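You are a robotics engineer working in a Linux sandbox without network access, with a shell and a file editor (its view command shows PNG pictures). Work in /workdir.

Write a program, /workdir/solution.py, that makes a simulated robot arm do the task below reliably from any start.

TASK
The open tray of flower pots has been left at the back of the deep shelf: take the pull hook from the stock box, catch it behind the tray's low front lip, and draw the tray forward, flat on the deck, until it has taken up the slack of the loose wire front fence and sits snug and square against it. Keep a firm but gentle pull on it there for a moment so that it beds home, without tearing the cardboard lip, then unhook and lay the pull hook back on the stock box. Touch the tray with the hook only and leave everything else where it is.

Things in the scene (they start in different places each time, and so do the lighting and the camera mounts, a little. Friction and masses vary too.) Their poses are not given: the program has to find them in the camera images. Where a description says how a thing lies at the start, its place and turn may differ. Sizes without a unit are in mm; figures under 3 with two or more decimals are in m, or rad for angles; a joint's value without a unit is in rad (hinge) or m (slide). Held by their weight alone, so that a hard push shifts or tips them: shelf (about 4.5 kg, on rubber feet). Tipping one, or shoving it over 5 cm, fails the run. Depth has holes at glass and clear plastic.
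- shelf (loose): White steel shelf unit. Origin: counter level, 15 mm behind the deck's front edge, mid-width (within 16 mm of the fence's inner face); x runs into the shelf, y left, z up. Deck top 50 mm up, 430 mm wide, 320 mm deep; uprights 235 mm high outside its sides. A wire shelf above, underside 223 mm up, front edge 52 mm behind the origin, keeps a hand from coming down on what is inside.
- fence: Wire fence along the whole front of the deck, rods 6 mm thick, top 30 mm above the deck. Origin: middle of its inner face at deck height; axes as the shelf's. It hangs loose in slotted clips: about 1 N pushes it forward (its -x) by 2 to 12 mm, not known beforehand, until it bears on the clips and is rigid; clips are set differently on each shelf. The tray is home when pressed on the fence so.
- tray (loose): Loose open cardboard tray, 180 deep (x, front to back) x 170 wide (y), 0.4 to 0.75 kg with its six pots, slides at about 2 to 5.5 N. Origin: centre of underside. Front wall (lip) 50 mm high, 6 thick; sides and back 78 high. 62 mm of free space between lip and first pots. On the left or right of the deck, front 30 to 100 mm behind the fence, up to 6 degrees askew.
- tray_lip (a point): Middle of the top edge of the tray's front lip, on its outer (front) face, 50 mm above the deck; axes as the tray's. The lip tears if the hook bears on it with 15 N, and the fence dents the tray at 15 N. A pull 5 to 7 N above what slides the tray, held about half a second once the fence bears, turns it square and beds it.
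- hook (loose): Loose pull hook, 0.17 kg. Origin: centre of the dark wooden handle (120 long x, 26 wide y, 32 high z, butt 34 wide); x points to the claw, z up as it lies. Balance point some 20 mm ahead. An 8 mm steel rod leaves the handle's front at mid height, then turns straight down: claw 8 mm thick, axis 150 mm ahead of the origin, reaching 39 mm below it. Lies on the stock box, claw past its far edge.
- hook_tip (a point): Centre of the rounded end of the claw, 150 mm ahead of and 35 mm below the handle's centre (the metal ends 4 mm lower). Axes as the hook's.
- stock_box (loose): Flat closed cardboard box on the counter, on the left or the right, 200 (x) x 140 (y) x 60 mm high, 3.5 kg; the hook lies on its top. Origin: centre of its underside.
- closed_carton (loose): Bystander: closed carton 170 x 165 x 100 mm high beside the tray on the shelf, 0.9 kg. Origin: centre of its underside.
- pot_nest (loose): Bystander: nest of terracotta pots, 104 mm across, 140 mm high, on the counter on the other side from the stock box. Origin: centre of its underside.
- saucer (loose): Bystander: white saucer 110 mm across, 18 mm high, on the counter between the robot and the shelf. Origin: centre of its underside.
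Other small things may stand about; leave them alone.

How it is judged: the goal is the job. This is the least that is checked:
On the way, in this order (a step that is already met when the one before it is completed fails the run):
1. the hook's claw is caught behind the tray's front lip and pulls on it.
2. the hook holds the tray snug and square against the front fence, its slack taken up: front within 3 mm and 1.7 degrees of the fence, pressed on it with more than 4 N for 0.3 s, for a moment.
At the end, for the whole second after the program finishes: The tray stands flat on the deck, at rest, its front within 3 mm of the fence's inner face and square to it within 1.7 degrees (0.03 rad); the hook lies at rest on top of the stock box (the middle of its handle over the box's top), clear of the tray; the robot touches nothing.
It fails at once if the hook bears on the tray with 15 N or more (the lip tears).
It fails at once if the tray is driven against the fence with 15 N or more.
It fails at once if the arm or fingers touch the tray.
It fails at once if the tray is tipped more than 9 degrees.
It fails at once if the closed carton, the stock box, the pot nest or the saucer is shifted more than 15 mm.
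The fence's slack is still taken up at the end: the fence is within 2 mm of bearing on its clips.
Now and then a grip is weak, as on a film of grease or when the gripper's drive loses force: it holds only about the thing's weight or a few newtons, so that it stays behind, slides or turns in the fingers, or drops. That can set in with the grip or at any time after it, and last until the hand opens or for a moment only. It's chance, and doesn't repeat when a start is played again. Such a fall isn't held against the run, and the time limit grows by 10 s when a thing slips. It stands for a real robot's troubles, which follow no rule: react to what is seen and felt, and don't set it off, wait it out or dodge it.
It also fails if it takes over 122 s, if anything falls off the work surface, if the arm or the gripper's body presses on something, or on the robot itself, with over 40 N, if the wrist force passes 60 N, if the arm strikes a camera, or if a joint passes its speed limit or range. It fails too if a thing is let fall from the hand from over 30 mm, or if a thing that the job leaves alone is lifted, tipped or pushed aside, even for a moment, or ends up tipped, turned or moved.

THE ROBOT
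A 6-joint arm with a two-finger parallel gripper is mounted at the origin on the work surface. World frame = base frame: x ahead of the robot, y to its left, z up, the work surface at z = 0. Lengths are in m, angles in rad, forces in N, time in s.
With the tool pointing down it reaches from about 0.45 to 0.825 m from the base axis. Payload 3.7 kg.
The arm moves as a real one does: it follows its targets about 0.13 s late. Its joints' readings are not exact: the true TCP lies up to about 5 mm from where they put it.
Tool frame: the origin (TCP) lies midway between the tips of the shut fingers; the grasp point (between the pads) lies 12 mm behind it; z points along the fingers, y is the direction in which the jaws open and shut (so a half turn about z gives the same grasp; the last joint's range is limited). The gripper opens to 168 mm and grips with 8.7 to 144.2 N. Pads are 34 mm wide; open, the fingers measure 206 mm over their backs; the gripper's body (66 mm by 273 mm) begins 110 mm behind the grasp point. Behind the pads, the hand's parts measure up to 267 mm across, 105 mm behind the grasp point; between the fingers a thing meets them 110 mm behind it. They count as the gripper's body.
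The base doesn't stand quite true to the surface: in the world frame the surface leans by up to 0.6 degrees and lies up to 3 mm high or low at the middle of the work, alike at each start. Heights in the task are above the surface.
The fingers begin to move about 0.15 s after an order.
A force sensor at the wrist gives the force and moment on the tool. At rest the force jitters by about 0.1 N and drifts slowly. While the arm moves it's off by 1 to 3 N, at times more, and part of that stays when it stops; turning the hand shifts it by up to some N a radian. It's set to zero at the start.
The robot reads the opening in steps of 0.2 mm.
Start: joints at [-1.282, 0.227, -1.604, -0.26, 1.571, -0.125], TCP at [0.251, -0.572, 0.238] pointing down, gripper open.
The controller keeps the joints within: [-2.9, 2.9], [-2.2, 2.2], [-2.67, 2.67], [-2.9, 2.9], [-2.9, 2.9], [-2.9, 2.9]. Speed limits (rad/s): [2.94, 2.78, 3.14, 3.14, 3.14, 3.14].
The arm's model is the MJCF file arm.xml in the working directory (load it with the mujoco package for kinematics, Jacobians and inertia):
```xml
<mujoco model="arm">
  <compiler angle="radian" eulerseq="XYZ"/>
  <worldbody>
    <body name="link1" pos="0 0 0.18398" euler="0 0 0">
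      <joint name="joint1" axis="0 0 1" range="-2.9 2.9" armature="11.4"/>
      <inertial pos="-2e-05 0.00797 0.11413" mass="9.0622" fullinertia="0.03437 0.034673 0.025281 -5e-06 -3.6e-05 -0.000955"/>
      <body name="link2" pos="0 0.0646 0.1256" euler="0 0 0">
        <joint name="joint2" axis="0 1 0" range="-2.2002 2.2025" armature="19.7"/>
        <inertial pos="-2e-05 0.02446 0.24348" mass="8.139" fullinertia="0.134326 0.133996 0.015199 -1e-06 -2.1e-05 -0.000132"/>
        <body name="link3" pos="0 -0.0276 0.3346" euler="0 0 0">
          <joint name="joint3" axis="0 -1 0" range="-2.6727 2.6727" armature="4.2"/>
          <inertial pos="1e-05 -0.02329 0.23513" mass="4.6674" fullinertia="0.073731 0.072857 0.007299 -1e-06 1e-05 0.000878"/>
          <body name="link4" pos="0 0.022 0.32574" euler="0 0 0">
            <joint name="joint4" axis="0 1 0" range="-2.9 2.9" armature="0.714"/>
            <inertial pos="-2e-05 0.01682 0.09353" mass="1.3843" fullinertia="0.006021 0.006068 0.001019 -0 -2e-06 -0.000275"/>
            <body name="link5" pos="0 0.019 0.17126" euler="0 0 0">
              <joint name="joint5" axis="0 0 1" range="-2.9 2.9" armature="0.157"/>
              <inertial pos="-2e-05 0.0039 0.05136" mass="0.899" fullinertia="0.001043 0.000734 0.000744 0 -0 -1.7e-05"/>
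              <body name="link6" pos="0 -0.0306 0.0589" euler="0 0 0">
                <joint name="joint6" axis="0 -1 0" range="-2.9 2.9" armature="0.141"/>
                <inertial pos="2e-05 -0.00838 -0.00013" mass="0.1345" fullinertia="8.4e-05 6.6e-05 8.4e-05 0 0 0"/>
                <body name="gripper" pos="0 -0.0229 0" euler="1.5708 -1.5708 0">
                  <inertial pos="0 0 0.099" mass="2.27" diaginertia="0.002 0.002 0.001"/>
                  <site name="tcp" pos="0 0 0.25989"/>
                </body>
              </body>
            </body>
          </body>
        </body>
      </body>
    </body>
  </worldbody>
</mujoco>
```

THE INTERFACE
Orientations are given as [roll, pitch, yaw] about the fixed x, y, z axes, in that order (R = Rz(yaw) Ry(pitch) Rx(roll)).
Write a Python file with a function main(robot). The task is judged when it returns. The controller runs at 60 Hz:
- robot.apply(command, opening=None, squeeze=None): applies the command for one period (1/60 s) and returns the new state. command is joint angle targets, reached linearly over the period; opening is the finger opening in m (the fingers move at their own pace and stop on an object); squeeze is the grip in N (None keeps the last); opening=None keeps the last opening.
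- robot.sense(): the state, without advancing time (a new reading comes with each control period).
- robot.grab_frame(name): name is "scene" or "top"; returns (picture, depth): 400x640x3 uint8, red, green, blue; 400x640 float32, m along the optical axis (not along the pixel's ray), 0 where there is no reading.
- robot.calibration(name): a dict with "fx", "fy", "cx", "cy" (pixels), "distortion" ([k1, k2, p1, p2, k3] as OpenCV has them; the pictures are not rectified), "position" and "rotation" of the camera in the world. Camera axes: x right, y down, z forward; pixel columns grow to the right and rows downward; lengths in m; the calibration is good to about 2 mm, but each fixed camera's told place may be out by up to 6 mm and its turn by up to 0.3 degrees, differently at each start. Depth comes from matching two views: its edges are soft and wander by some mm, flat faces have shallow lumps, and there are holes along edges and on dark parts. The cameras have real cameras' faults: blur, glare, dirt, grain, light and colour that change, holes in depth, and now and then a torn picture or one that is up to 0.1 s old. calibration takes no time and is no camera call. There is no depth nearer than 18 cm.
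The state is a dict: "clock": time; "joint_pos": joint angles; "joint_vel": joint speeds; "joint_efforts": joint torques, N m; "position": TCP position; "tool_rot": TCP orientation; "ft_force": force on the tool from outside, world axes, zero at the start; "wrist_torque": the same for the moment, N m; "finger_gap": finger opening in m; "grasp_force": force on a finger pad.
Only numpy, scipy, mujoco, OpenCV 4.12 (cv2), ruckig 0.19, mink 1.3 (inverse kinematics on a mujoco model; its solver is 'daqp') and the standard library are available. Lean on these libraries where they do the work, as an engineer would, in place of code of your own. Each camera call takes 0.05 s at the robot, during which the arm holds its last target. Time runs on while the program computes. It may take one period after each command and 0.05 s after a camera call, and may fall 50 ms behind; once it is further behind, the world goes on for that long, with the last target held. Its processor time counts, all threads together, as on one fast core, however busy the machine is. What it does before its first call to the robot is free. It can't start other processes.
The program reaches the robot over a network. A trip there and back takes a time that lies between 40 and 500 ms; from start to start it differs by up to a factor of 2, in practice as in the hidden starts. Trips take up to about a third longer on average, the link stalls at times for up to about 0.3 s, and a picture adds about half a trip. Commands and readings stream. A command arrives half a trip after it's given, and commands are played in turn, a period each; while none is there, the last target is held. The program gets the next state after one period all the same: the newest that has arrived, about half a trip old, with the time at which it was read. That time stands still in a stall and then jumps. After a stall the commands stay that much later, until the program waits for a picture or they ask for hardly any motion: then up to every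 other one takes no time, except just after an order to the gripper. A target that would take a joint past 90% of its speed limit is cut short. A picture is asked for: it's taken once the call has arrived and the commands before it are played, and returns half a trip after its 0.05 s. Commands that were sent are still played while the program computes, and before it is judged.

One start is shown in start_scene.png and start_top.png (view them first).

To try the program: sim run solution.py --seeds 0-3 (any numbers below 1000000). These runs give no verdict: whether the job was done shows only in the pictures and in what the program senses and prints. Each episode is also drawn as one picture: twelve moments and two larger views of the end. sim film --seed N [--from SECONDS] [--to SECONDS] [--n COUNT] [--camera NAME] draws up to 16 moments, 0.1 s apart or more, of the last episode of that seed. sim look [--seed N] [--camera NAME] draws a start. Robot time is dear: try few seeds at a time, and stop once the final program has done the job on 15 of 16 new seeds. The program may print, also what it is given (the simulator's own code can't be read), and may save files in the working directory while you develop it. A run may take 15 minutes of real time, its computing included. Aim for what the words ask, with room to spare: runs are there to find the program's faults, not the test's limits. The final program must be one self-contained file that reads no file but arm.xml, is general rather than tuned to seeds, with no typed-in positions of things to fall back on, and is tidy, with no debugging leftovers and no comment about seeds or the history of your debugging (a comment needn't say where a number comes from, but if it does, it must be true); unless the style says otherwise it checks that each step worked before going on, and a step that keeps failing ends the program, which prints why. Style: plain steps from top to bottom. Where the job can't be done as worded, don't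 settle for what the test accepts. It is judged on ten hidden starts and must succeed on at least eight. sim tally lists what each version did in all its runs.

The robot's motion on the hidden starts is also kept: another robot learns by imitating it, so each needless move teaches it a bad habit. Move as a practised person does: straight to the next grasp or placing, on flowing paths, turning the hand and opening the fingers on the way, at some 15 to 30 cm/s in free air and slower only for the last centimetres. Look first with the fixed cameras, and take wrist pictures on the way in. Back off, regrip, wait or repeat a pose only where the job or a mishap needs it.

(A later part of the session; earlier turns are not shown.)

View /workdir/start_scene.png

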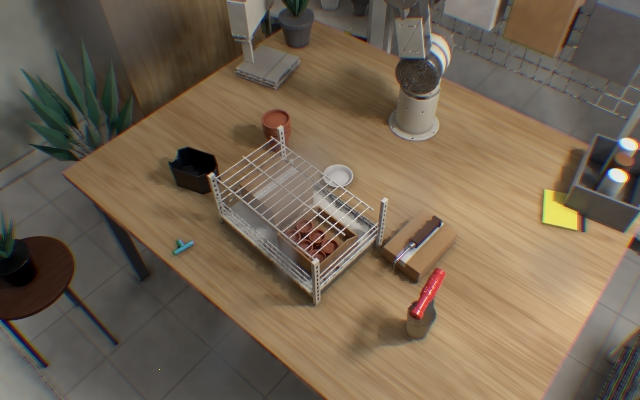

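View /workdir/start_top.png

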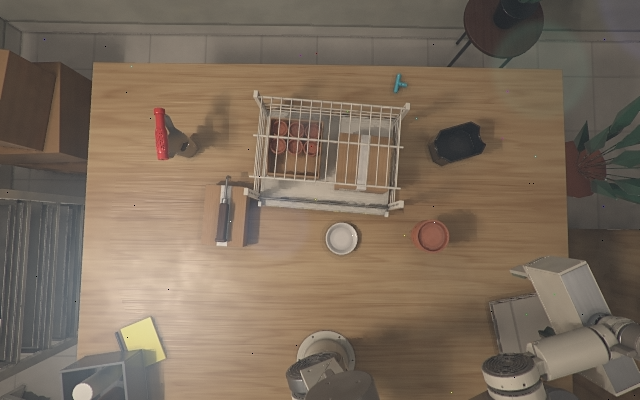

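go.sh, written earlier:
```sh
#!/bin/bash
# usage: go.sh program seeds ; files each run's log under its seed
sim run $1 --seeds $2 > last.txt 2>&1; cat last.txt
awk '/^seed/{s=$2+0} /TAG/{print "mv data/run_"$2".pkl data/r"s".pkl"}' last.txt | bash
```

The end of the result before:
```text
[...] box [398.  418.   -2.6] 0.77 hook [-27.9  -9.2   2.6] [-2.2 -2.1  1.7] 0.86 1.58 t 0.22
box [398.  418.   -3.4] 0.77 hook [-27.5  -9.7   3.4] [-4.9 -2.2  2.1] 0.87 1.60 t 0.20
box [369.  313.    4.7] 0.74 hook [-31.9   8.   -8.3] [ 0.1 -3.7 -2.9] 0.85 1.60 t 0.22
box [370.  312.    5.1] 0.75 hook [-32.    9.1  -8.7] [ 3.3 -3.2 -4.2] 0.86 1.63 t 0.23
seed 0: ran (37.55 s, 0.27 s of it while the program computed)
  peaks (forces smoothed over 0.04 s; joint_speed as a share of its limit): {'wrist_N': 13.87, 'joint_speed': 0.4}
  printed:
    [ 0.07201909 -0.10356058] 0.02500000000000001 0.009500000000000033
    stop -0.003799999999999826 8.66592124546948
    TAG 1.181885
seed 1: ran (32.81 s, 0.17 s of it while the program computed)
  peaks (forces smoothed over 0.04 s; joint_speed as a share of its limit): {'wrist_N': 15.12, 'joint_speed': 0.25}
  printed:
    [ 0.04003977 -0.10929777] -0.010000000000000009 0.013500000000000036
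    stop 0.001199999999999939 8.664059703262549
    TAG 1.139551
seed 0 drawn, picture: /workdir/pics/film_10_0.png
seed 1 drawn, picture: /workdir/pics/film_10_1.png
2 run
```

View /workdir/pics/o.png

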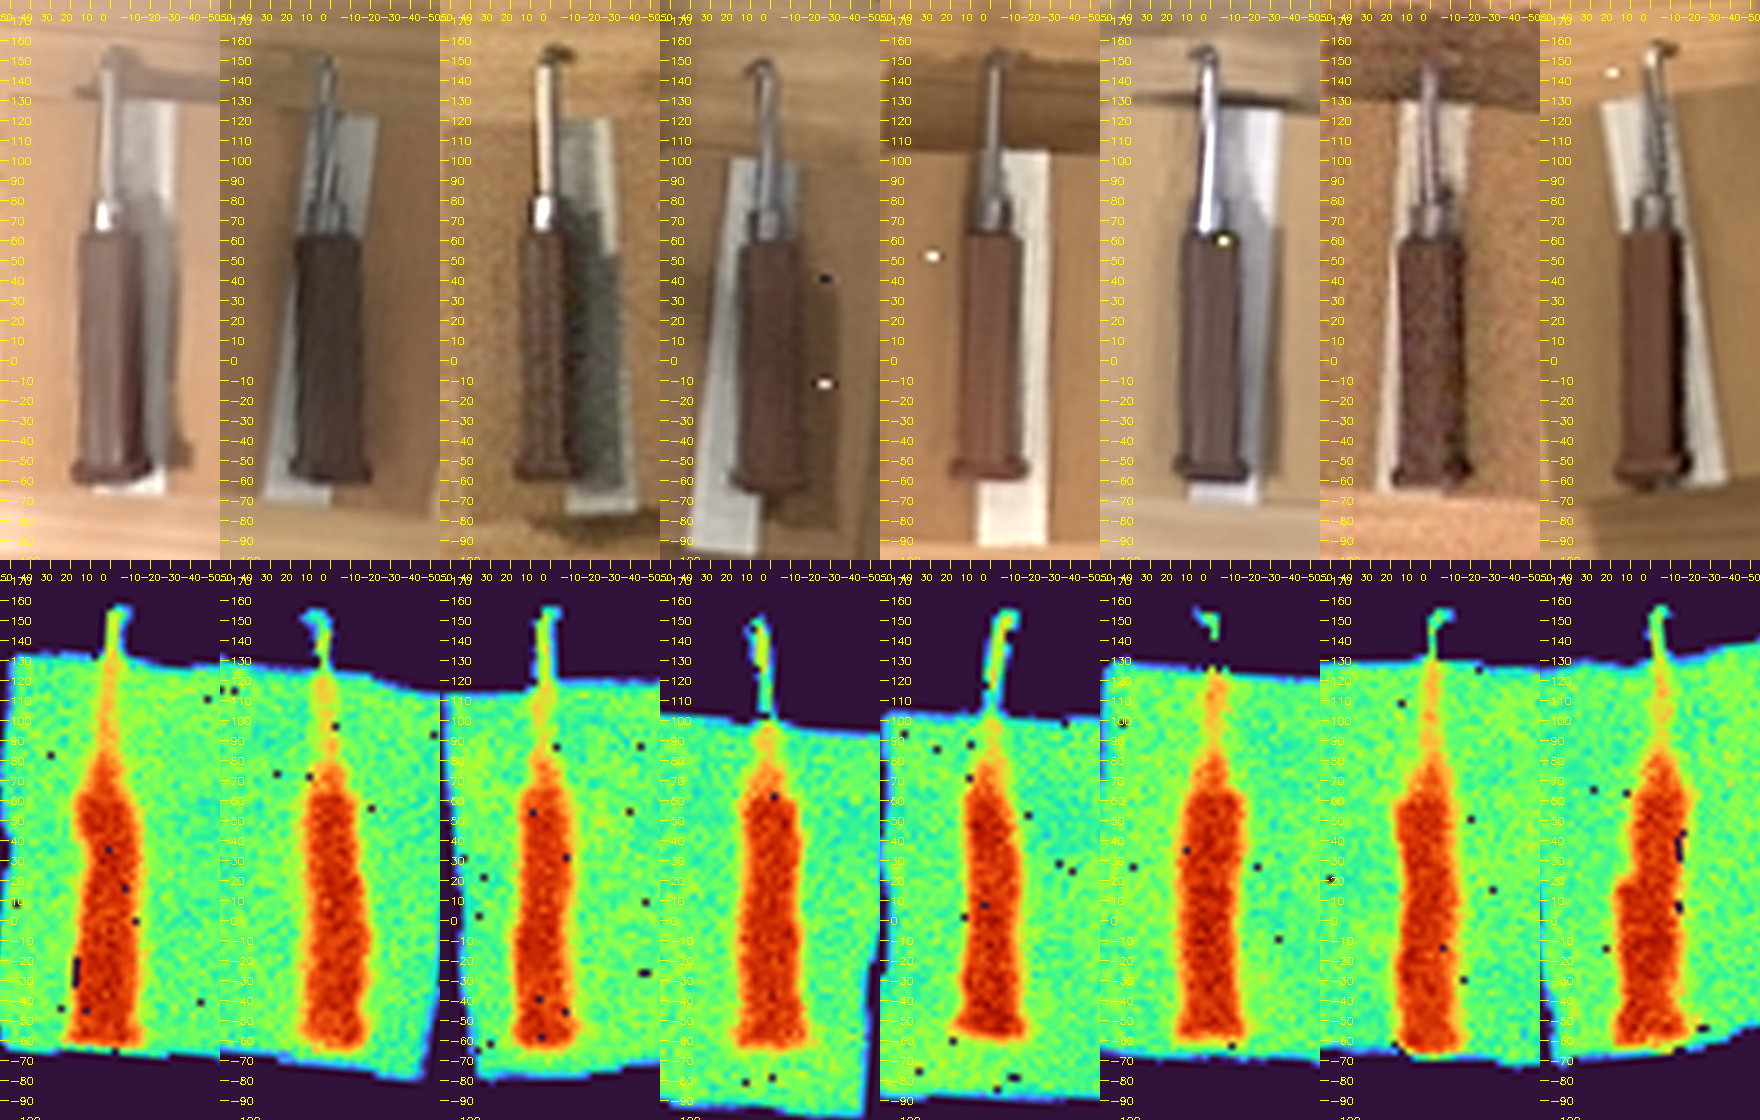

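```bash
cd /workdir; cat > plot.py <<'E'
import sys,pickle,numpy as np,cv2,mujoco
m=mujoco.MjModel.from_xml_path('arm.xml'); dd=mujoco.MjData(m)
def fk(q): dd.qpos[:]=q; mujoco.mj_kinematics(m,dd); return dd.site_xpos[0].copy()
def get(s):
    d=pickle.load(open(f'data/r{s}.pkl','rb')); L=d['log']
    o={k:np.array([l[2][k] for l in L]) for k in L[0][2]}; o['cmd']=np.array([fk(l[0]) for l in L]); o['q']=np.array([l[0] for l in L]); return o
def panel(t,Y,name,W=950,H=230):
    im=np.full((H,W,3),255,np.uint8); Y=np.array(Y).reshape(len(t),-1); lo,hi=Y.min(),Y.max()+1e-9
    X=lambda t:(45+(t-t0)/(t1-t0)*(W-50)); t0,t1=t[0],t[-1]; V=lambda y:H-15-(y-lo)/(hi-lo)*(H-30)
    def tk(a,b,n):
        s=10**np.floor(np.log10((b-a)/n)); s*=[k for k in(1,2,5,10) if (b-a)/s/k<=n*1.3][0]; return np.arange(np.ceil(a/s),b/s)*s
    for y in tk(lo,hi,8): cv2.line(im,(45,int(V(y))),(W,int(V(y))),(220,)*3); cv2.putText(im,'%.4g'%y,(0,int(V(y))+4),0,.38,0)
    for x in tk(t0,t1,16): cv2.line(im,(int(X(x)),0),(int(X(x)),H-15),(220,)*3); cv2.putText(im,'%.4g'%x,(int(X(x))-8,H-3),0,.38,0)
    for y,c in zip(Y.T,[(0,0,220),(0,150,0),(220,0,0),(0,0,0)]): cv2.polylines(im,[np.c_[X(t),V(y)].astype(np.int32)],False,c)
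    cv2.putText(im,name,(60,14),0,.5,0); return im
if __name__=='__main__':
    cols=[]
    for a in sys.argv[1:]:
        s,*r=a.split(':'); o=get(s); t=o['clock']; k=(t>float(r[0]))&(t<float(r[1])) if r else t>0; t=t[k]
        cols.append(np.vstack([panel(t,o['ft_force'][k],s+' force'),panel(t,o['wrist_torque'][k],'torque'),panel(t,(o['position'][k]-(o['position'][k][0] if r else 0))*1e3,'pos'),panel(t,np.clip((o['cmd']-o['position'])[k]*1e3,-10,10),'lead'),panel(t,np.c_[o['finger_gap'][k]*1e3,o['grasp_force'][k]],'gap, grip')]))
    cv2.imwrite('pics/p.png',np.hstack(cols))
E
python plot.py 0 1
```

View /workdir/pics/p.png

View /workdir/pics/film_10_0.png

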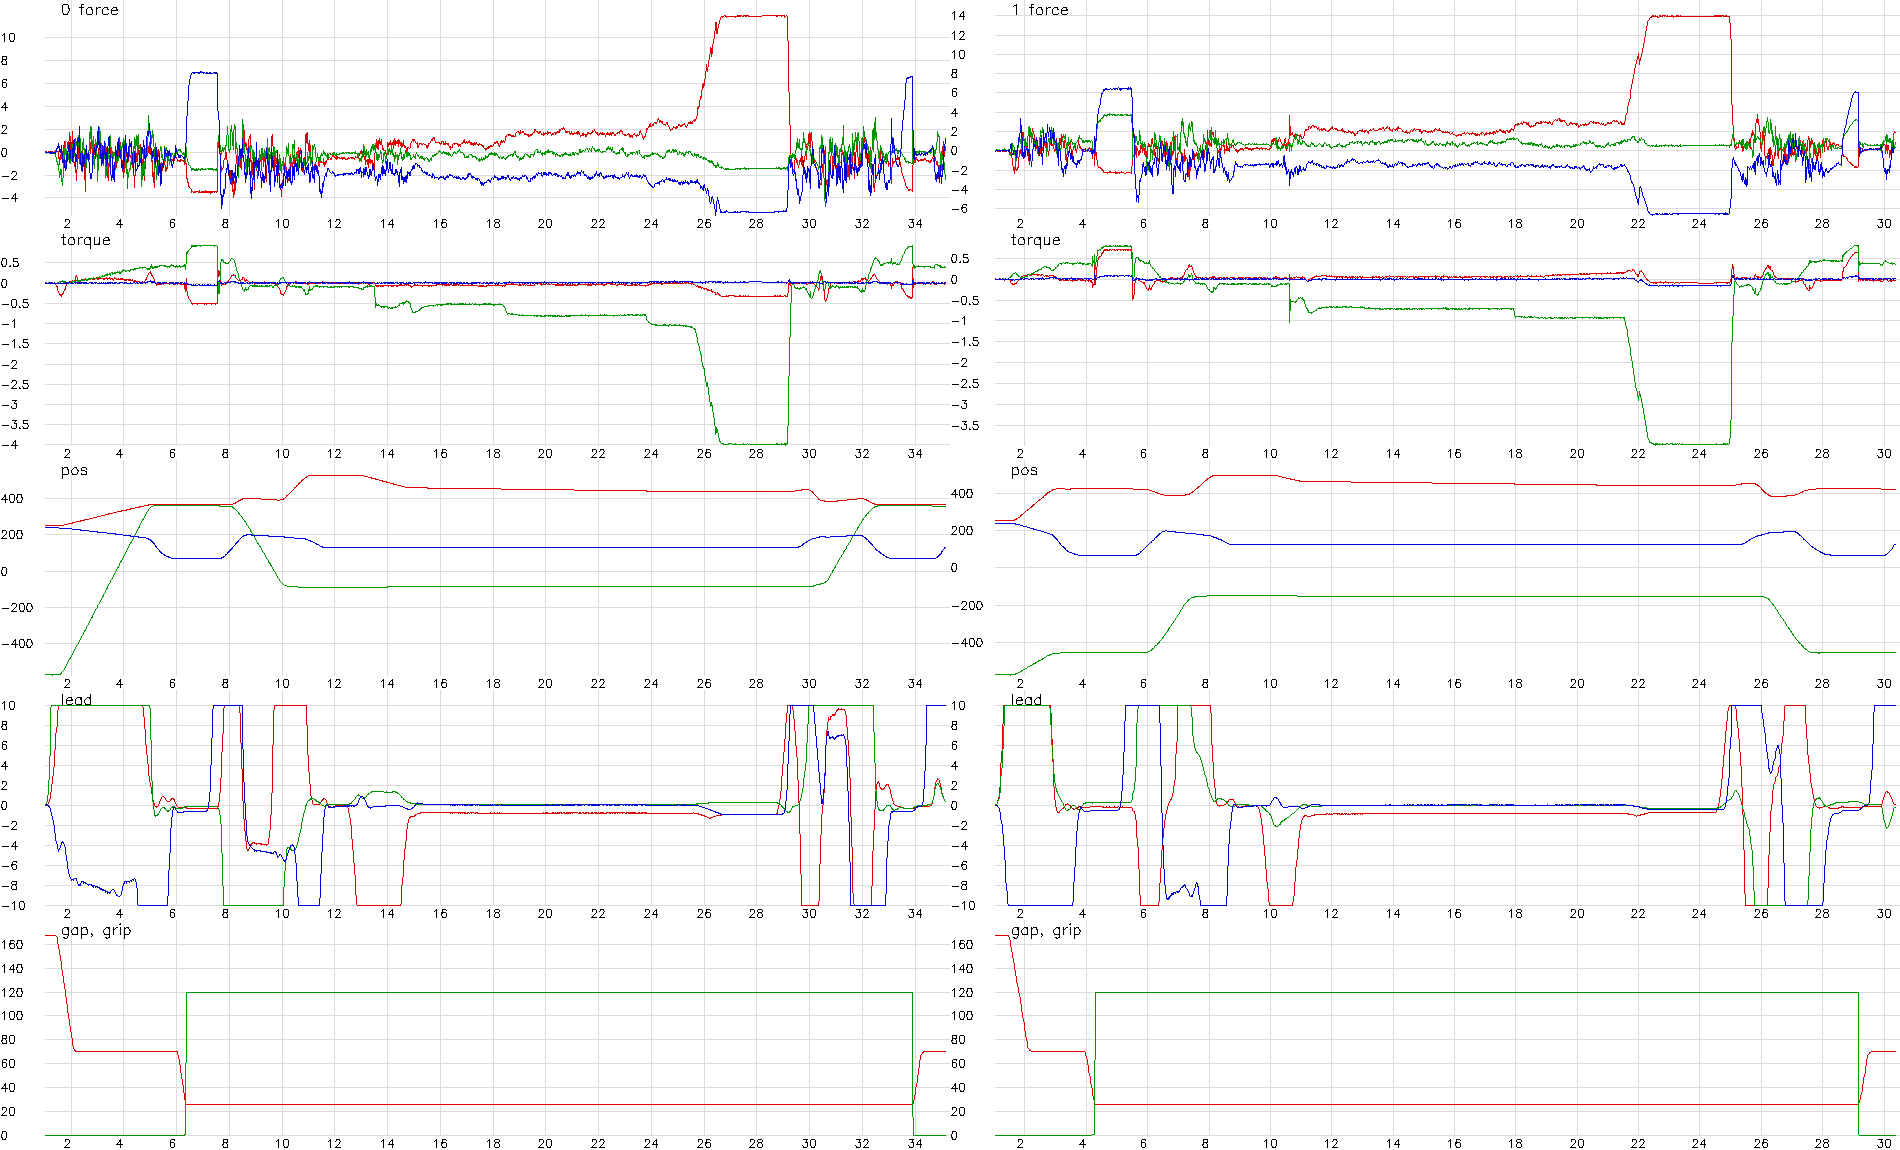

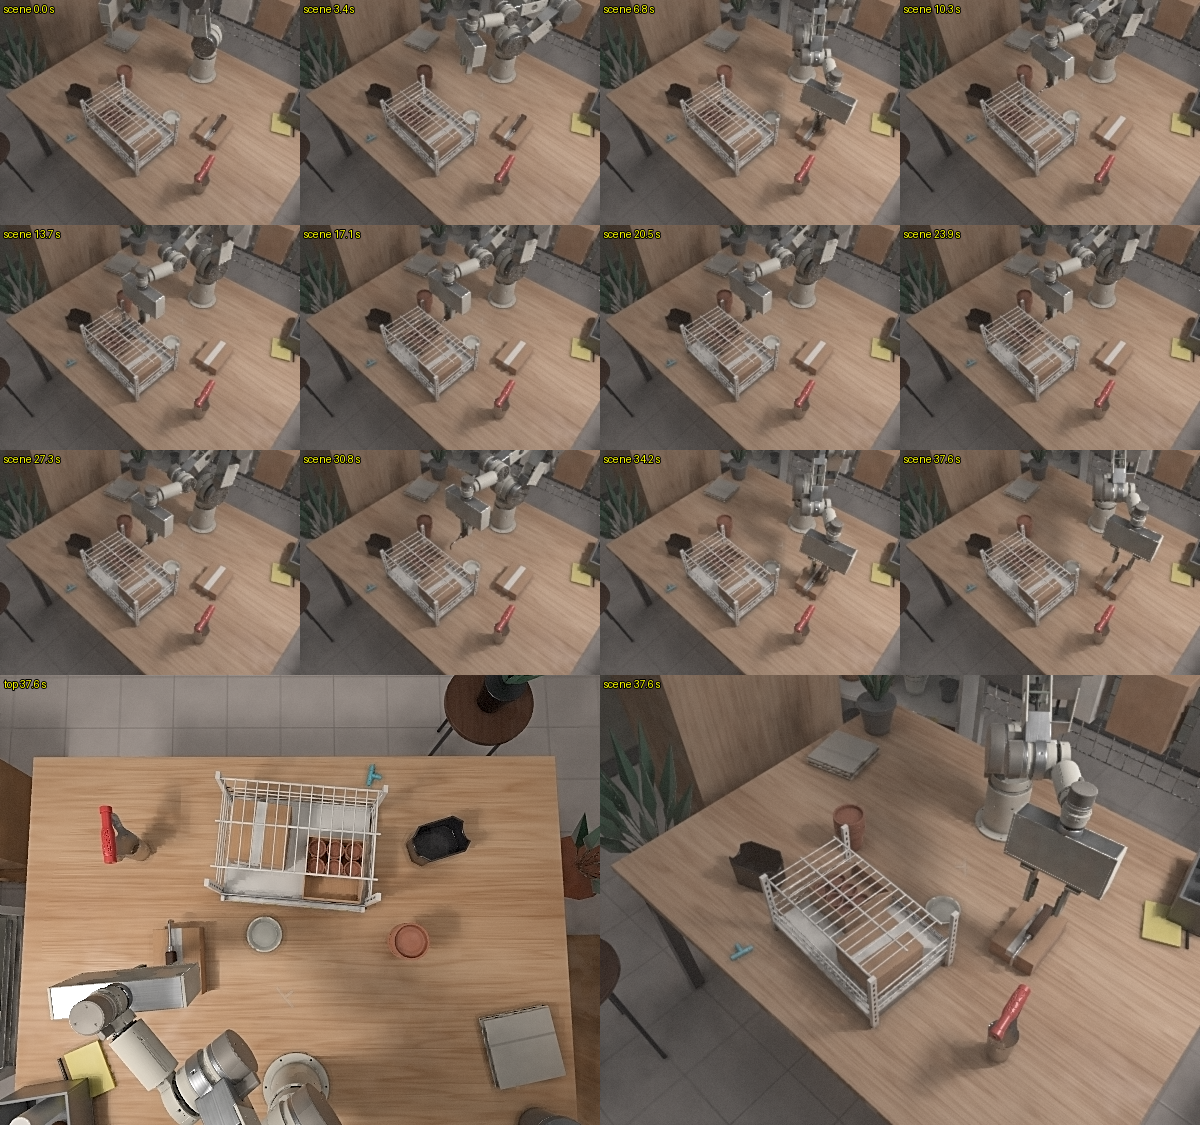

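```bash
cd /workdir; python plot.py 0:23:28 1:9:12.5; cat > t3.py <<'E'
from plot import *
from scipy.spatial.transform import Rotation as Rot
np.set_printoptions(precision=3,suppress=True,linewidth=200)
for s,ts in ((0,[(1,1.4),(6.1,6.35),(7,7.5),(12.2,12.9),(16,18),(20,23),(24.2,25.4),(27,28)]),(1,[(4,4.25),(5,5.4),(9.2,9.9),(12.5,17),(18.5,21),(22.6,23.5)])):
    o=get(s)
    for a,b in ts:
        k=(o['clock']>a)&(o['clock']<b)
        print(s,a,'F',o['ft_force'][k].mean(0),o['ft_force'][k].std(0),'T',o['wrist_torque'][k].mean(0),o['wrist_torque'][k].std(0),'lead',(o['cmd']-o['position'])[k].mean(0)*1e3,'dq',(o['q']-o['joint_pos'])[k].mean(0)*1e3)
    print('q3',o['q'][:,2].min(), np.unique(np.diff(o['clock']).round(3),return_counts=True))
ims=[]
for s in (0,1):
    d=pickle.load(open(f'data/r{s}.pkl','rb'))
    ims.append(np.hstack([cv2.resize(d['top'][1][0][100:330,220:520,::-1],None,fx=3,fy=3),cv2.resize(d['scene'][1][0][30:260,170:470,::-1],None,fx=3,fy=3)]))
cv2.imwrite('pics/o.png',np.vstack(ims))
E
python t3.py
```

View /workdir/pics/p.png

View /workdir/pics/o.png

```text
0 1 F [ 0.009 -0.075 -0.04 ] [0.037 0.037 0.034] T [-0.004 -0.002 -0.001] [0.009 0.006 0.007] lead [ 1.613 13.034 -0.811] dq [  8.788 -33.413 -44.175 -12.745   0.126  -8.522]
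0 6.1 F [-0.715 -0.179 -0.391] [0.19  0.361 0.108] T [-0.049  0.411  0.001] [0.058 0.028 0.01 ] lead [-0.268 -0.273 -0.724] dq [-0.094  1.328 -0.183 -0.125 -0.001  0.098]
0 7 F [-3.465 -1.496  6.896] [0.045 0.044 0.037] T [-0.507  0.931 -0.049] [0.007 0.007 0.007] lead [-0.385 -0.181  5.223] dq [ -0.014 -20.143   3.911  25.6     0.328   0.062]
0 12.2 F [-0.528 -0.081 -1.86 ] [0.064 0.056 0.116] T [ 0.001 -0.093  0.008] [0.008 0.011 0.007] lead [-2.988  0.265 -0.077] dq [-1.25  -8.089 -9.623 -1.402 -0.034 -1.238]
0 16 F [ 0.652 -0.267 -2.296] [0.186 0.23  0.221] T [-0.052 -0.521  0.005] [0.013 0.009 0.007] lead [-0.797  0.077  0.003] dq [-0.441 -2.585 -2.329  0.243  0.003 -0.443]
0 20 F [ 1.658  0.018 -2.055] [0.152 0.2   0.167] T [-0.035 -0.802  0.013] [0.012 0.009 0.008] lead [-0.802  0.073  0.   ] dq [-0.459 -2.651 -2.294  0.351 -0.012 -0.46 ]
0 24.2 F [ 2.353 -0.114 -2.546] [0.241 0.204 0.14 ] T [-0.    -1.045  0.035] [0.01  0.011 0.009] lead [-0.819  0.055 -0.007] dq [-0.476 -2.707 -2.279  0.446 -0.081 -0.47 ]
0 27 F [11.86  -1.448 -5.213] [0.044 0.04  0.039] T [-0.324 -3.984  0.021] [0.008 0.007 0.007] lead [-0.988  0.215 -0.91 ] dq [-0.088  0.221 -1.134  1.208 -0.344 -0.042]
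q3 -2.5480897313606725 (array([0.   , 0.008, 0.017, 0.025, 0.183, 0.217, 0.95 ]), array([  21,  290, 1388,  289,    1,    1,    1]))
1 4 F [ 0.068  0.796 -0.013] [0.286 0.423 0.131] T [-0.059  0.387  0.009] [0.055 0.05  0.011] lead [-0.196  0.239 -0.594] dq [-0.088  0.813 -0.235 -0.028  0.043  0.125]
1 5 F [-2.285  3.713  6.439] [0.039 0.041 0.053] T [0.708 0.796 0.085] [0.006 0.007 0.007] lead [-0.205  0.284  6.522] dq [  0.008 -16.449   4.214  21.854  -0.091   0.137]
1 9.2 F [ 0.214  0.675 -1.457] [0.055 0.034 0.06 ] T [ 0.029 -0.114  0.007] [0.008 0.007 0.007] lead [-1.328 -0.113 -0.1  ] dq [-1.214 -3.205 -3.838 -0.465 -0.128 -1.207]
1 12.5 F [ 1.982  0.827 -1.394] [0.216 0.187 0.223] T [ 0.058 -0.702  0.   ] [0.009 0.015 0.009] lead [-0.852 -0.064 -0.009] dq [-0.92  -2.375 -2.353  0.038 -0.032 -0.918]
1 18.5 F [ 2.858  0.559 -1.68 ] [0.178 0.172 0.169] T [ 0.109 -0.923  0.006] [0.024 0.008 0.011] lead [-0.848 -0.078 -0.002] dq [-0.957 -2.422 -2.311  0.097 -0.063 -0.948]
1 22.6 F [13.952  0.514 -6.549] [0.046 0.043 0.044] T [-0.076 -3.955 -0.15 ] [0.007 0.006 0.008] lead [-0.757 -0.356 -0.436] dq [-0.295 -0.038 -0.812  0.337 -1.705 -0.519]
q3 -2.293852596092501 (array([0.008, 0.017, 0.025, 1.017]), array([413, 876, 411,   1]))
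```

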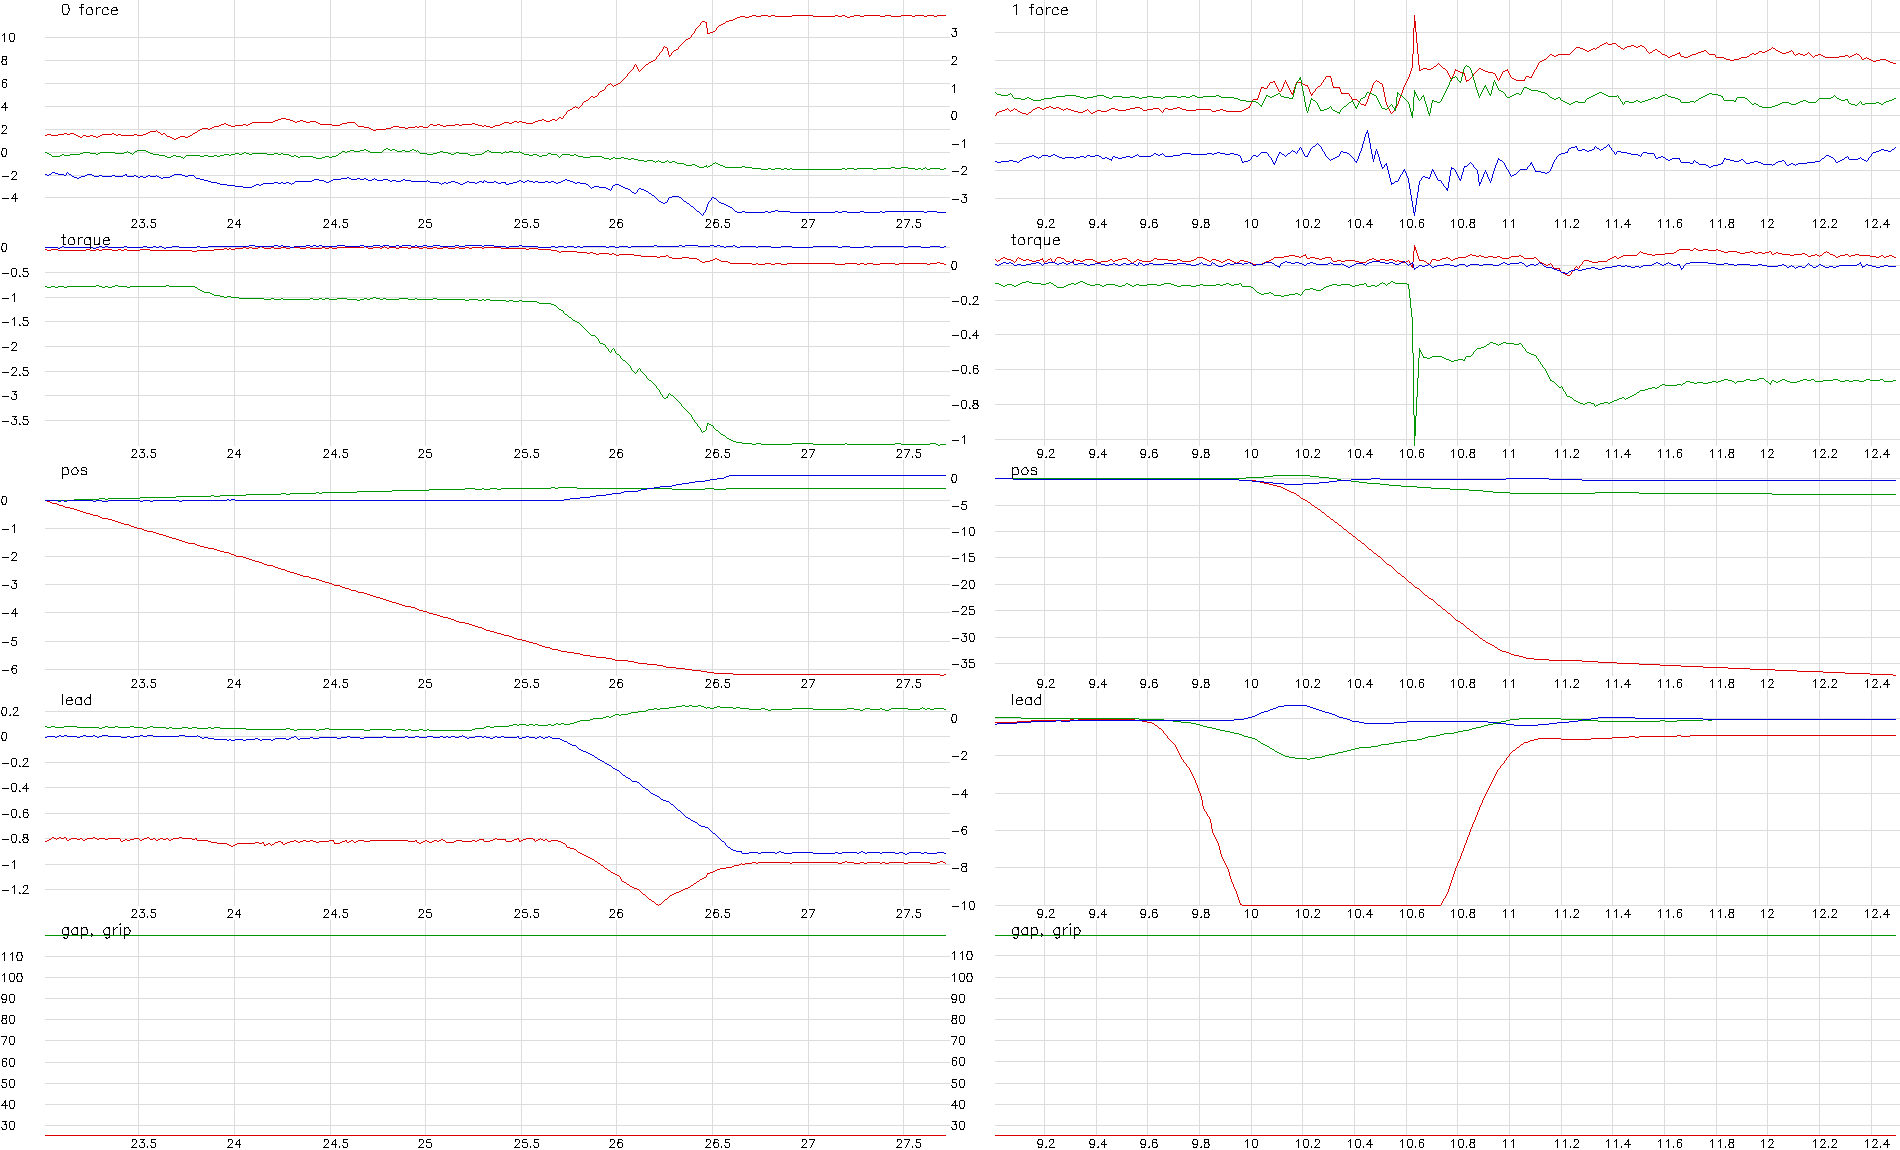

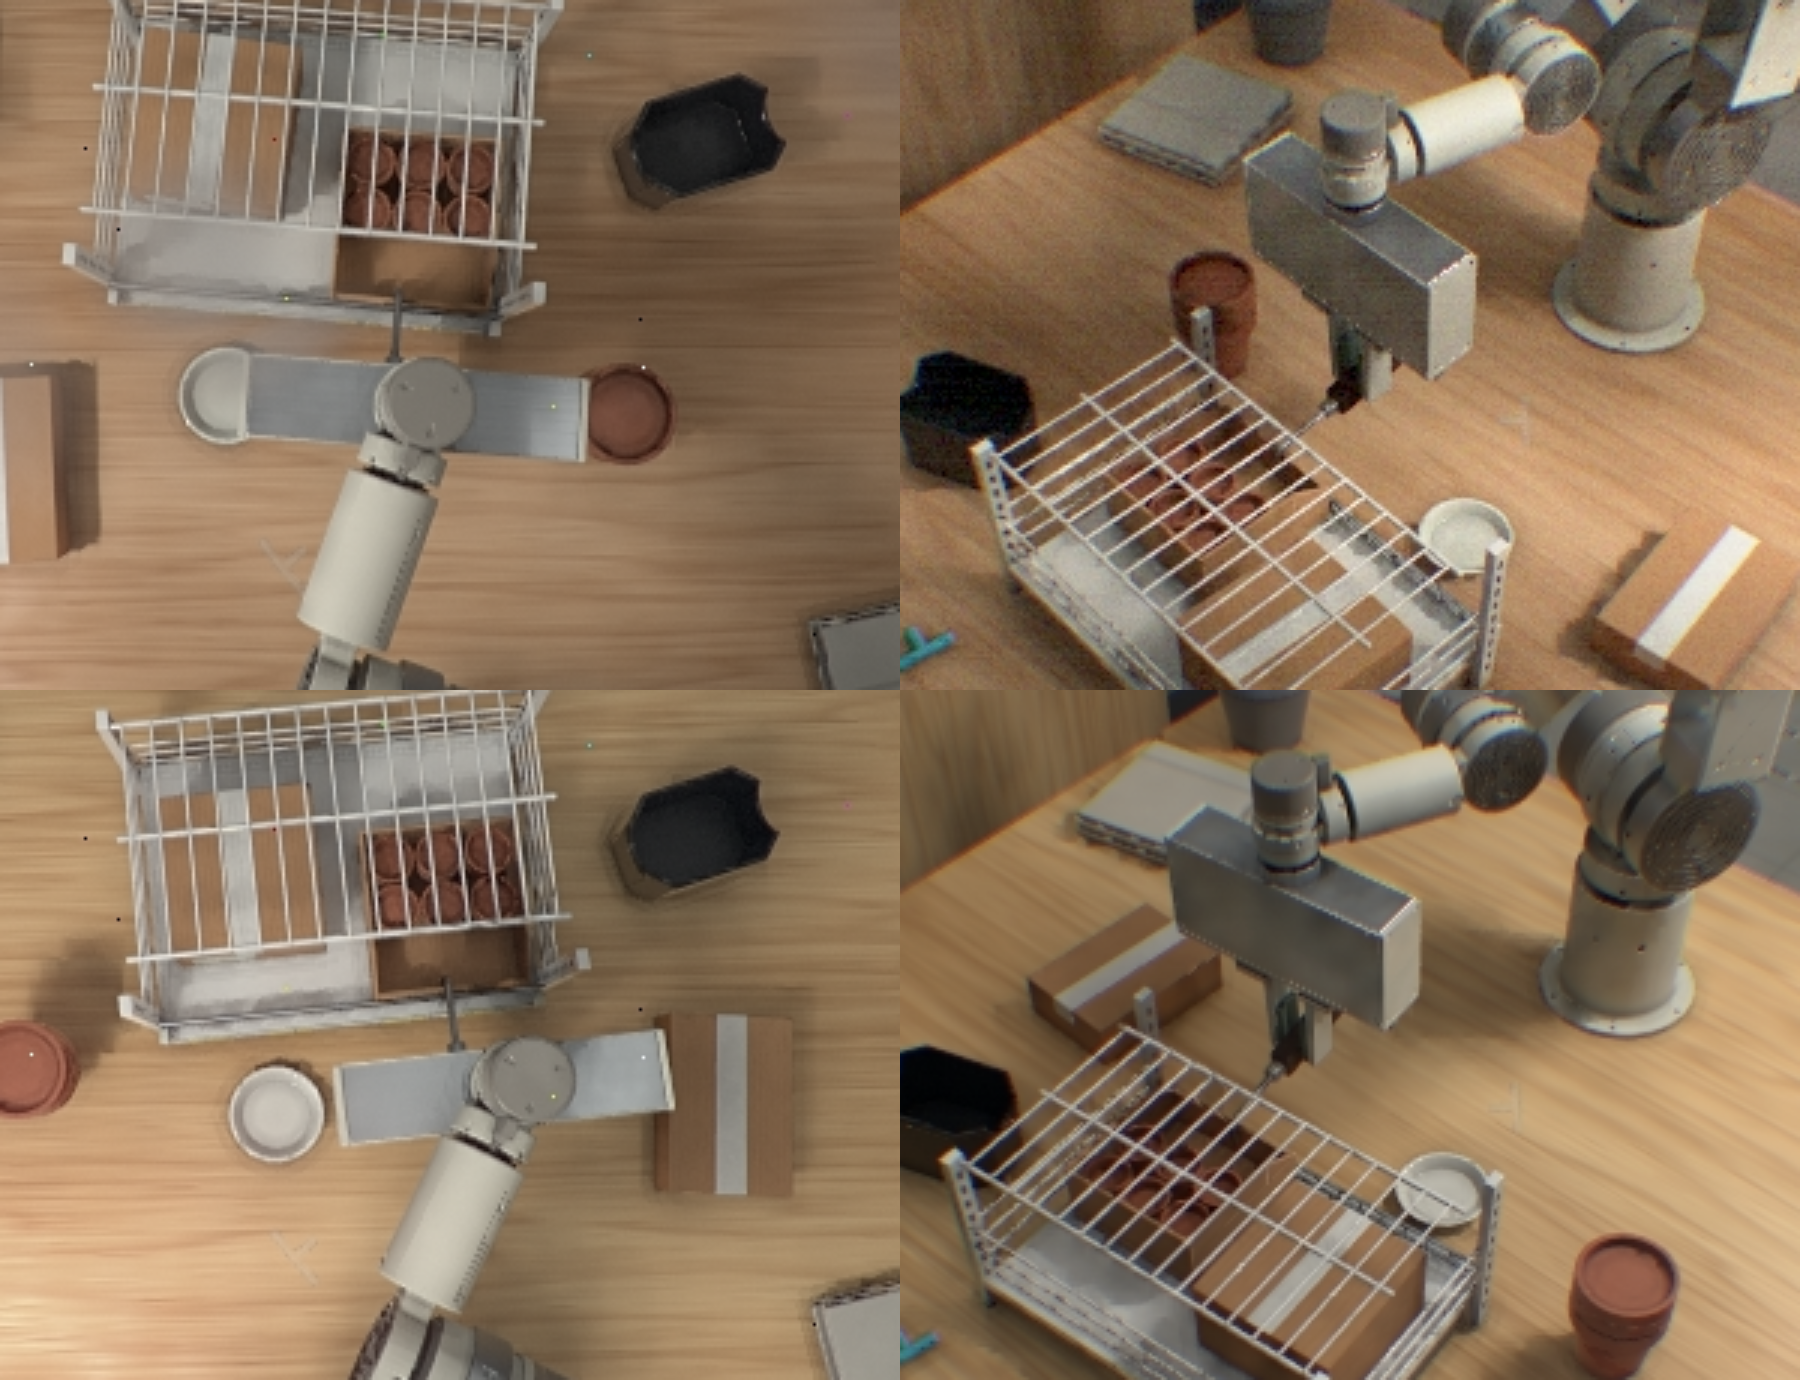

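```bash
cd /workdir; cat >> p_arm.py <<'E'
    def settle(self):
        """Hold until the readings show the hand at its target."""
        for _ in range(90):
            if np.linalg.norm(self.pose_of(self.state)[:3] - self.pose[:3]) < 0.001:
                break
            self.send(self.pose)

    def fingers(self, opening, done):
        """Order the fingers and hold until a reading shows it done; False if none does."""
        self.send(self.pose, opening=opening)
        for _ in range(100):
            if done(self.state):
                return True
            self.send(self.pose)
        return False

E
cat > exp2.py <<'E'

def up(z): return np.array([0,0,z,0,0])
def main(robot):
    model=mujoco.MjModel.from_xml_path('arm.xml')
    top,sc=Camera(robot,'top'),Camera(robot,'scene'); top.look(); sc.look()
    sh=find_shelf(top); s2=fit_wire_grid(sc,sh,.021)
    d=(s2-sh)[:2]*.45; top.position[:2]+=d; top.xy+=d; sh[:2]+=d
    tr=find_tray(top,sh); fe=find_fence(top,sh); b=find_box(top); h=find_hook(top,b)
    pl=(top.counter+sc.counter)/2; m=pl@[.6,0,1]; pl[2]+=np.clip(m,-.003,.003)-m
    Z=lambda xy,z: np.r_[xy,z+pl@np.r_[xy,1]]
    np.set_printoptions(precision=4,suppress=True)
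    print('shelf',sh,'d',d,'tray',local(sh,tr),np.degrees(tr[2]-sh[2]).round(1),'fence %.4f'%fe,'hook',local(sh,h))
    arm=Arm(robot,model); a=np.radians(8); p=np.radians(12); g=np.array([.02,0,.003])
    G=np.r_[Z(place(h,g[:2]),.076+g[2]),-a,h[2]]
    def around(s,e,nose,v):
        legs=[]; (x0,y0),(x1,y1)=local(sh,s),local(sh,e)
        for gate in np.sign(y1-y0)*np.array([-.28,-.17,.17,.28]):
            (x0,y0)=local(sh,s); f=(gate-y0)/(y1-y0)
            if 0<f<1 and x0+f*(x1-x0)>-.03-nose:
                s=s+f*(e-s); s[:2]=place(sh,(-.03-nose,gate)); legs.append((s,v))
        return legs+[(e,v)]
    arm.send(arm.pose,opening=.07,squeeze=120)
    arm.move(*around(arm.pose,G+up(.1),.03,.28),(G+up(.03),.2),(G,.08))
    arm.fingers(0,lambda s:s['grasp_force']>5)
    def at(x,y,z): return np.r_[Z(place(sh,(x,y)),z)-turn(p,sh[2])@(HOOK_TIP-g),p-a,sh[2]]
    x,y=local(sh,tr); pre=at(-.04,y,.135); z=.079
    arm.move((G+up(.06),.15),*around(G+up(.06),pre,.13,.25))
    arm.hold(.15); sc.look(); top.look()
    arm.move((at(x+.028,y,.125),.18),(at(x+.028,y,z),.08))
    arm.settle(); arm.hold(.2); f0=arm.force(); t0=arm.recent('wrist_torque').mean(0); R=turn(0,sh[2])
    def pull(n=3): return (-(arm.recent('wrist_torque',n).mean(0)-t0)@R[:,1]-.12*(arm.force(n)-f0)[2])/.335
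    def obs(): return local(sh,arm.pose_of(arm.state))[0]-local(sh,at(0,y,z))[0]
    xx=fe+.01+.003+.05*abs(tr[2]-sh[2]); rec=[]
    for q in arm.path([(at(xx,y,z),.04)]): arm.send(q); rec.append((obs(),pull(1)))
    while obs()>xx+.001 and len(rec)<600: arm.send(arm.pose); rec.append((obs(),pull(1)))
    rec=np.array(rec); on=rec[:,1]>.9; slide=np.median(rec[on,1]) if on.any() else 2; target=min(slide+6.2,12)
    print('contact err %.4f slide %.2f peak %.1f'%(rec[on.argmax(),0]-.01-x,slide,rec[:,1].max()))
    hist=deque([xx+.001],maxlen=48); since=None; peak=0; ts=arm.state['clock']
    while xx>fe-.02 and arm.state['clock']<ts+30:
        c=arm.state['clock']; arm.send(at(xx,y,z))
        if arm.state['clock']==c: continue
        F=pull(); peak=max(peak,F); hist.append(xx)
        fl=min(obs()-xx-F*.05e-3,hist[0]-xx)
        xx-=np.clip(.25*((target-F)/7000-fl),-.004*DT,.004*DT)
        since=(since or c) if F>target-1 else None
        if since and c-since>.6: break
    print('stop vs fence %.4f F %.2f peak %.2f force %s t %.1f'%(xx-.01-fe,F,peak,(arm.force()-f0)@R,c-ts),arm.state['grasp_force'],arm.state['finger_gap'])
    if not since: print('SLIP?'); return
    arm.move((at(xx+.012,y,z),.04),(at(xx+.014,y,.125),.1),(pre,.2))
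    arm.hold(.15); sc.look(); top.look(); t2=find_tray(top,sh); print('after',local(sh,t2),np.degrees(t2[2]-sh[2]).round(1),'felt %.4f'%(xx-.009))
    arm.move(*around(pre,G+up(.06),.13,.25),(G+up(.01),.12),(G+up(.0005),.04))
    arm.fingers(.07,lambda s:s['finger_gap']>.04); arm.move((G+up(.1),.2))
E
cat p_head.py p_vision.py p_arm.py exp2.py logwrap.py > dev.py; ./go.sh dev.py 2-9
```

```text
seed 2: ran (32.07 s, 0.23 s of it while the program computed)
  peaks (forces smoothed over 0.04 s; joint_speed as a share of its limit): {'wrist_N': 12.0, 'joint_speed': 0.29}
  printed:
    shelf [ 0.5199 -0.1047 -0.0761] d [-0.0024  0.0036] tray [ 0.058  -0.1052] -4.3 fence 0.0005 hook [-0.1467  0.4622]
    contact err -0.0042 slide 2.34 peak 3.0
    stop vs fence -0.0105 F 10.91 peak 10.92 force [10.7721 -1.0673 -3.3525] t 8.3 119.9932050704956 0.025544
    after [-0.0041 -0.1023] 0.6 felt -0.0090
    TAG 1.182147
seed 3: ran (23.05 s, 0.21 s of it while the program computed)
  peaks (forces smoothed over 0.04 s; joint_speed as a share of its limit): {'wrist_N': 11.77, 'joint_speed': 0.29}
  printed:
    shelf [0.5629 0.0418 0.015 ] d [ 0.0001 -0.0005] tray [ 0.0419 -0.1065] -3.0 fence 0.0040 hook [-0.0809 -0.3509]
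    contact err 0.0025 slide 1.75 peak 2.4
    stop vs fence -0.0023 F 10.59 peak 10.60 force [10.1523 -0.2646 -4.1947] t 4.3 119.83458280563354 0.025544
    after [-0.0009 -0.106 ] 0.3 felt 0.0027
    TAG 1.179416
seed 4: ran (28.47 s, 0.25 s of it while the program computed)
  peaks (forces smoothed over 0.04 s; joint_speed as a share of its limit): {'wrist_N': 10.33, 'joint_speed': 0.26}
  printed:
    shelf [ 0.5802 -0.0765 -0.0786] d [-0.0016 -0.0023] tray [ 0.0847 -0.1053] -0.9 fence 0.0000 hook [-0.1689  0.3634]
    contact err -0.0002 slide 2.37 peak 3.5
    stop vs fence -0.0077 F 8.18 peak 9.26 force [ 8.0101  0.0416 -1.8271] t 5.1 119.99348044395447 0.025544
    after [-0.0015 -0.103 ] -0.9 felt -0.0067
    TAG 1.181618
seed 5: ran (30.26 s, 0.24 s of it while the program computed)
  peaks (forces smoothed over 0.04 s; joint_speed as a share of its limit): {'wrist_N': 8.68, 'joint_speed': 0.32}
  printed:
    shelf [ 0.5271  0.0678 -0.0423] d [ 0.0011 -0.0032] tray [0.0529 0.1065] -4.7 fence 0.0075 hook [-0.1406 -0.3295]
    contact err -0.0046 slide 1.47 peak 2.5
    stop vs fence -0.0164 F 7.51 peak 7.52 force [ 7.3437 -0.4956 -2.3845] t 10.3 119.95160222053528 0.025544
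    after [-0.0022  0.1078] 0.0 felt -0.0079
    TAG 1.162236
seed 6: ran (31.67 s, 0.24 s of it while the program computed)
  peaks (forces smoothed over 0.04 s; joint_speed as a share of its limit): {'wrist_N': 8.75, 'joint_speed': 0.31}
  printed:
    shelf [ 0.4819  0.0364 -0.02  ] d [0.0039 0.0001] tray [0.0782 0.1089] -1.3 fence 0.0115 hook [-0.1156  0.3715]
    contact err -0.0066 slide 2.02 peak 3.0
    stop vs fence -0.0159 F 7.94 peak 7.95 force [ 7.1672  0.5188 -3.3837] t 9.3 119.95577573776245 0.025544
    after [-0.0014  0.1075] 0.0 felt -0.0034
    TAG 1.194533
seed 7: ran (33.13 s, 0.2 s of it while the program computed)
  peaks (forces smoothed over 0.04 s; joint_speed as a share of its limit): {'wrist_N': 8.32, 'joint_speed': 0.33}
  printed:
    shelf [ 0.5678  0.0546 -0.0473] d [-0.0029  0.0028] tray [ 0.0822 -0.1172] 3.3 fence 0.0040 hook [-0.2462  0.2553]
    contact err -0.0056 slide 1.18 peak 2.6
    stop vs fence -0.0129 F 7.28 peak 7.29 force [ 7.4217  0.4203 -1.6138] t 9.8 119.98738288879395 0.025544
    after [-0.0015 -0.119 ] -0.9 felt -0.0079
    TAG 1.146896
seed 8: ran (34.74 s, 0.24 s of it while the program computed)
  peaks (forces smoothed over 0.04 s; joint_speed as a share of its limit): {'wrist_N': 8.72, 'joint_speed': 0.3}
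  printed:
    shelf [ 0.5791 -0.0224  0.0498] d [0.0036 0.0006] tray [0.0646 0.0997] -1.4 fence 0.0130 hook [-0.1645  0.4321]
    contact err -0.0023 slide 1.52 peak 2.0
    stop vs fence -0.0174 F 8.00 peak 8.05 force [ 7.9279  0.235  -2.5127] t 11.7 119.98113870620728 0.025544
    after [0.0001 0.1044] -0.3 felt -0.0034
    TAG 1.193058
seed 9: ran (30.29 s, 0.26 s of it while the program computed)
  peaks (forces smoothed over 0.04 s; joint_speed as a share of its limit): {'wrist_N': 9.35, 'joint_speed': 0.31}
  printed:
    shelf [ 0.5274 -0.0772  0.0473] d [-0.0051 -0.0007] tray [0.0678 0.0906] 6.1 fence 0.0040 hook [-0.1652  0.3764]
    contact err -0.0049 slide 2.05 peak 2.8
    stop vs fence -0.0132 F 7.54 peak 7.58 force [ 7.5005  0.2293 -2.3553] t 9.3 119.65583682060242 0.025544
    after [-0.0034  0.0934] -0.3 felt -0.0082
    TAG 1.181552
seed 2 drawn, picture: /workdir/pics/film_18_2.png
seed 3 drawn, picture: /workdir/pics/film_18_3.png
seed 4 drawn, picture: /workdir/pics/film_18_4.png
seed 5 drawn, picture: /workdir/pics/film_18_5.png
seed 6 drawn, picture: /workdir/pics/film_18_6.png
seed 7 drawn, picture: /workdir/pics/film_18_7.png
seed 8 drawn, picture: /workdir/pics/film_18_8.png
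seed 9 drawn, picture: /workdir/pics/film_18_9.png
8 run
```

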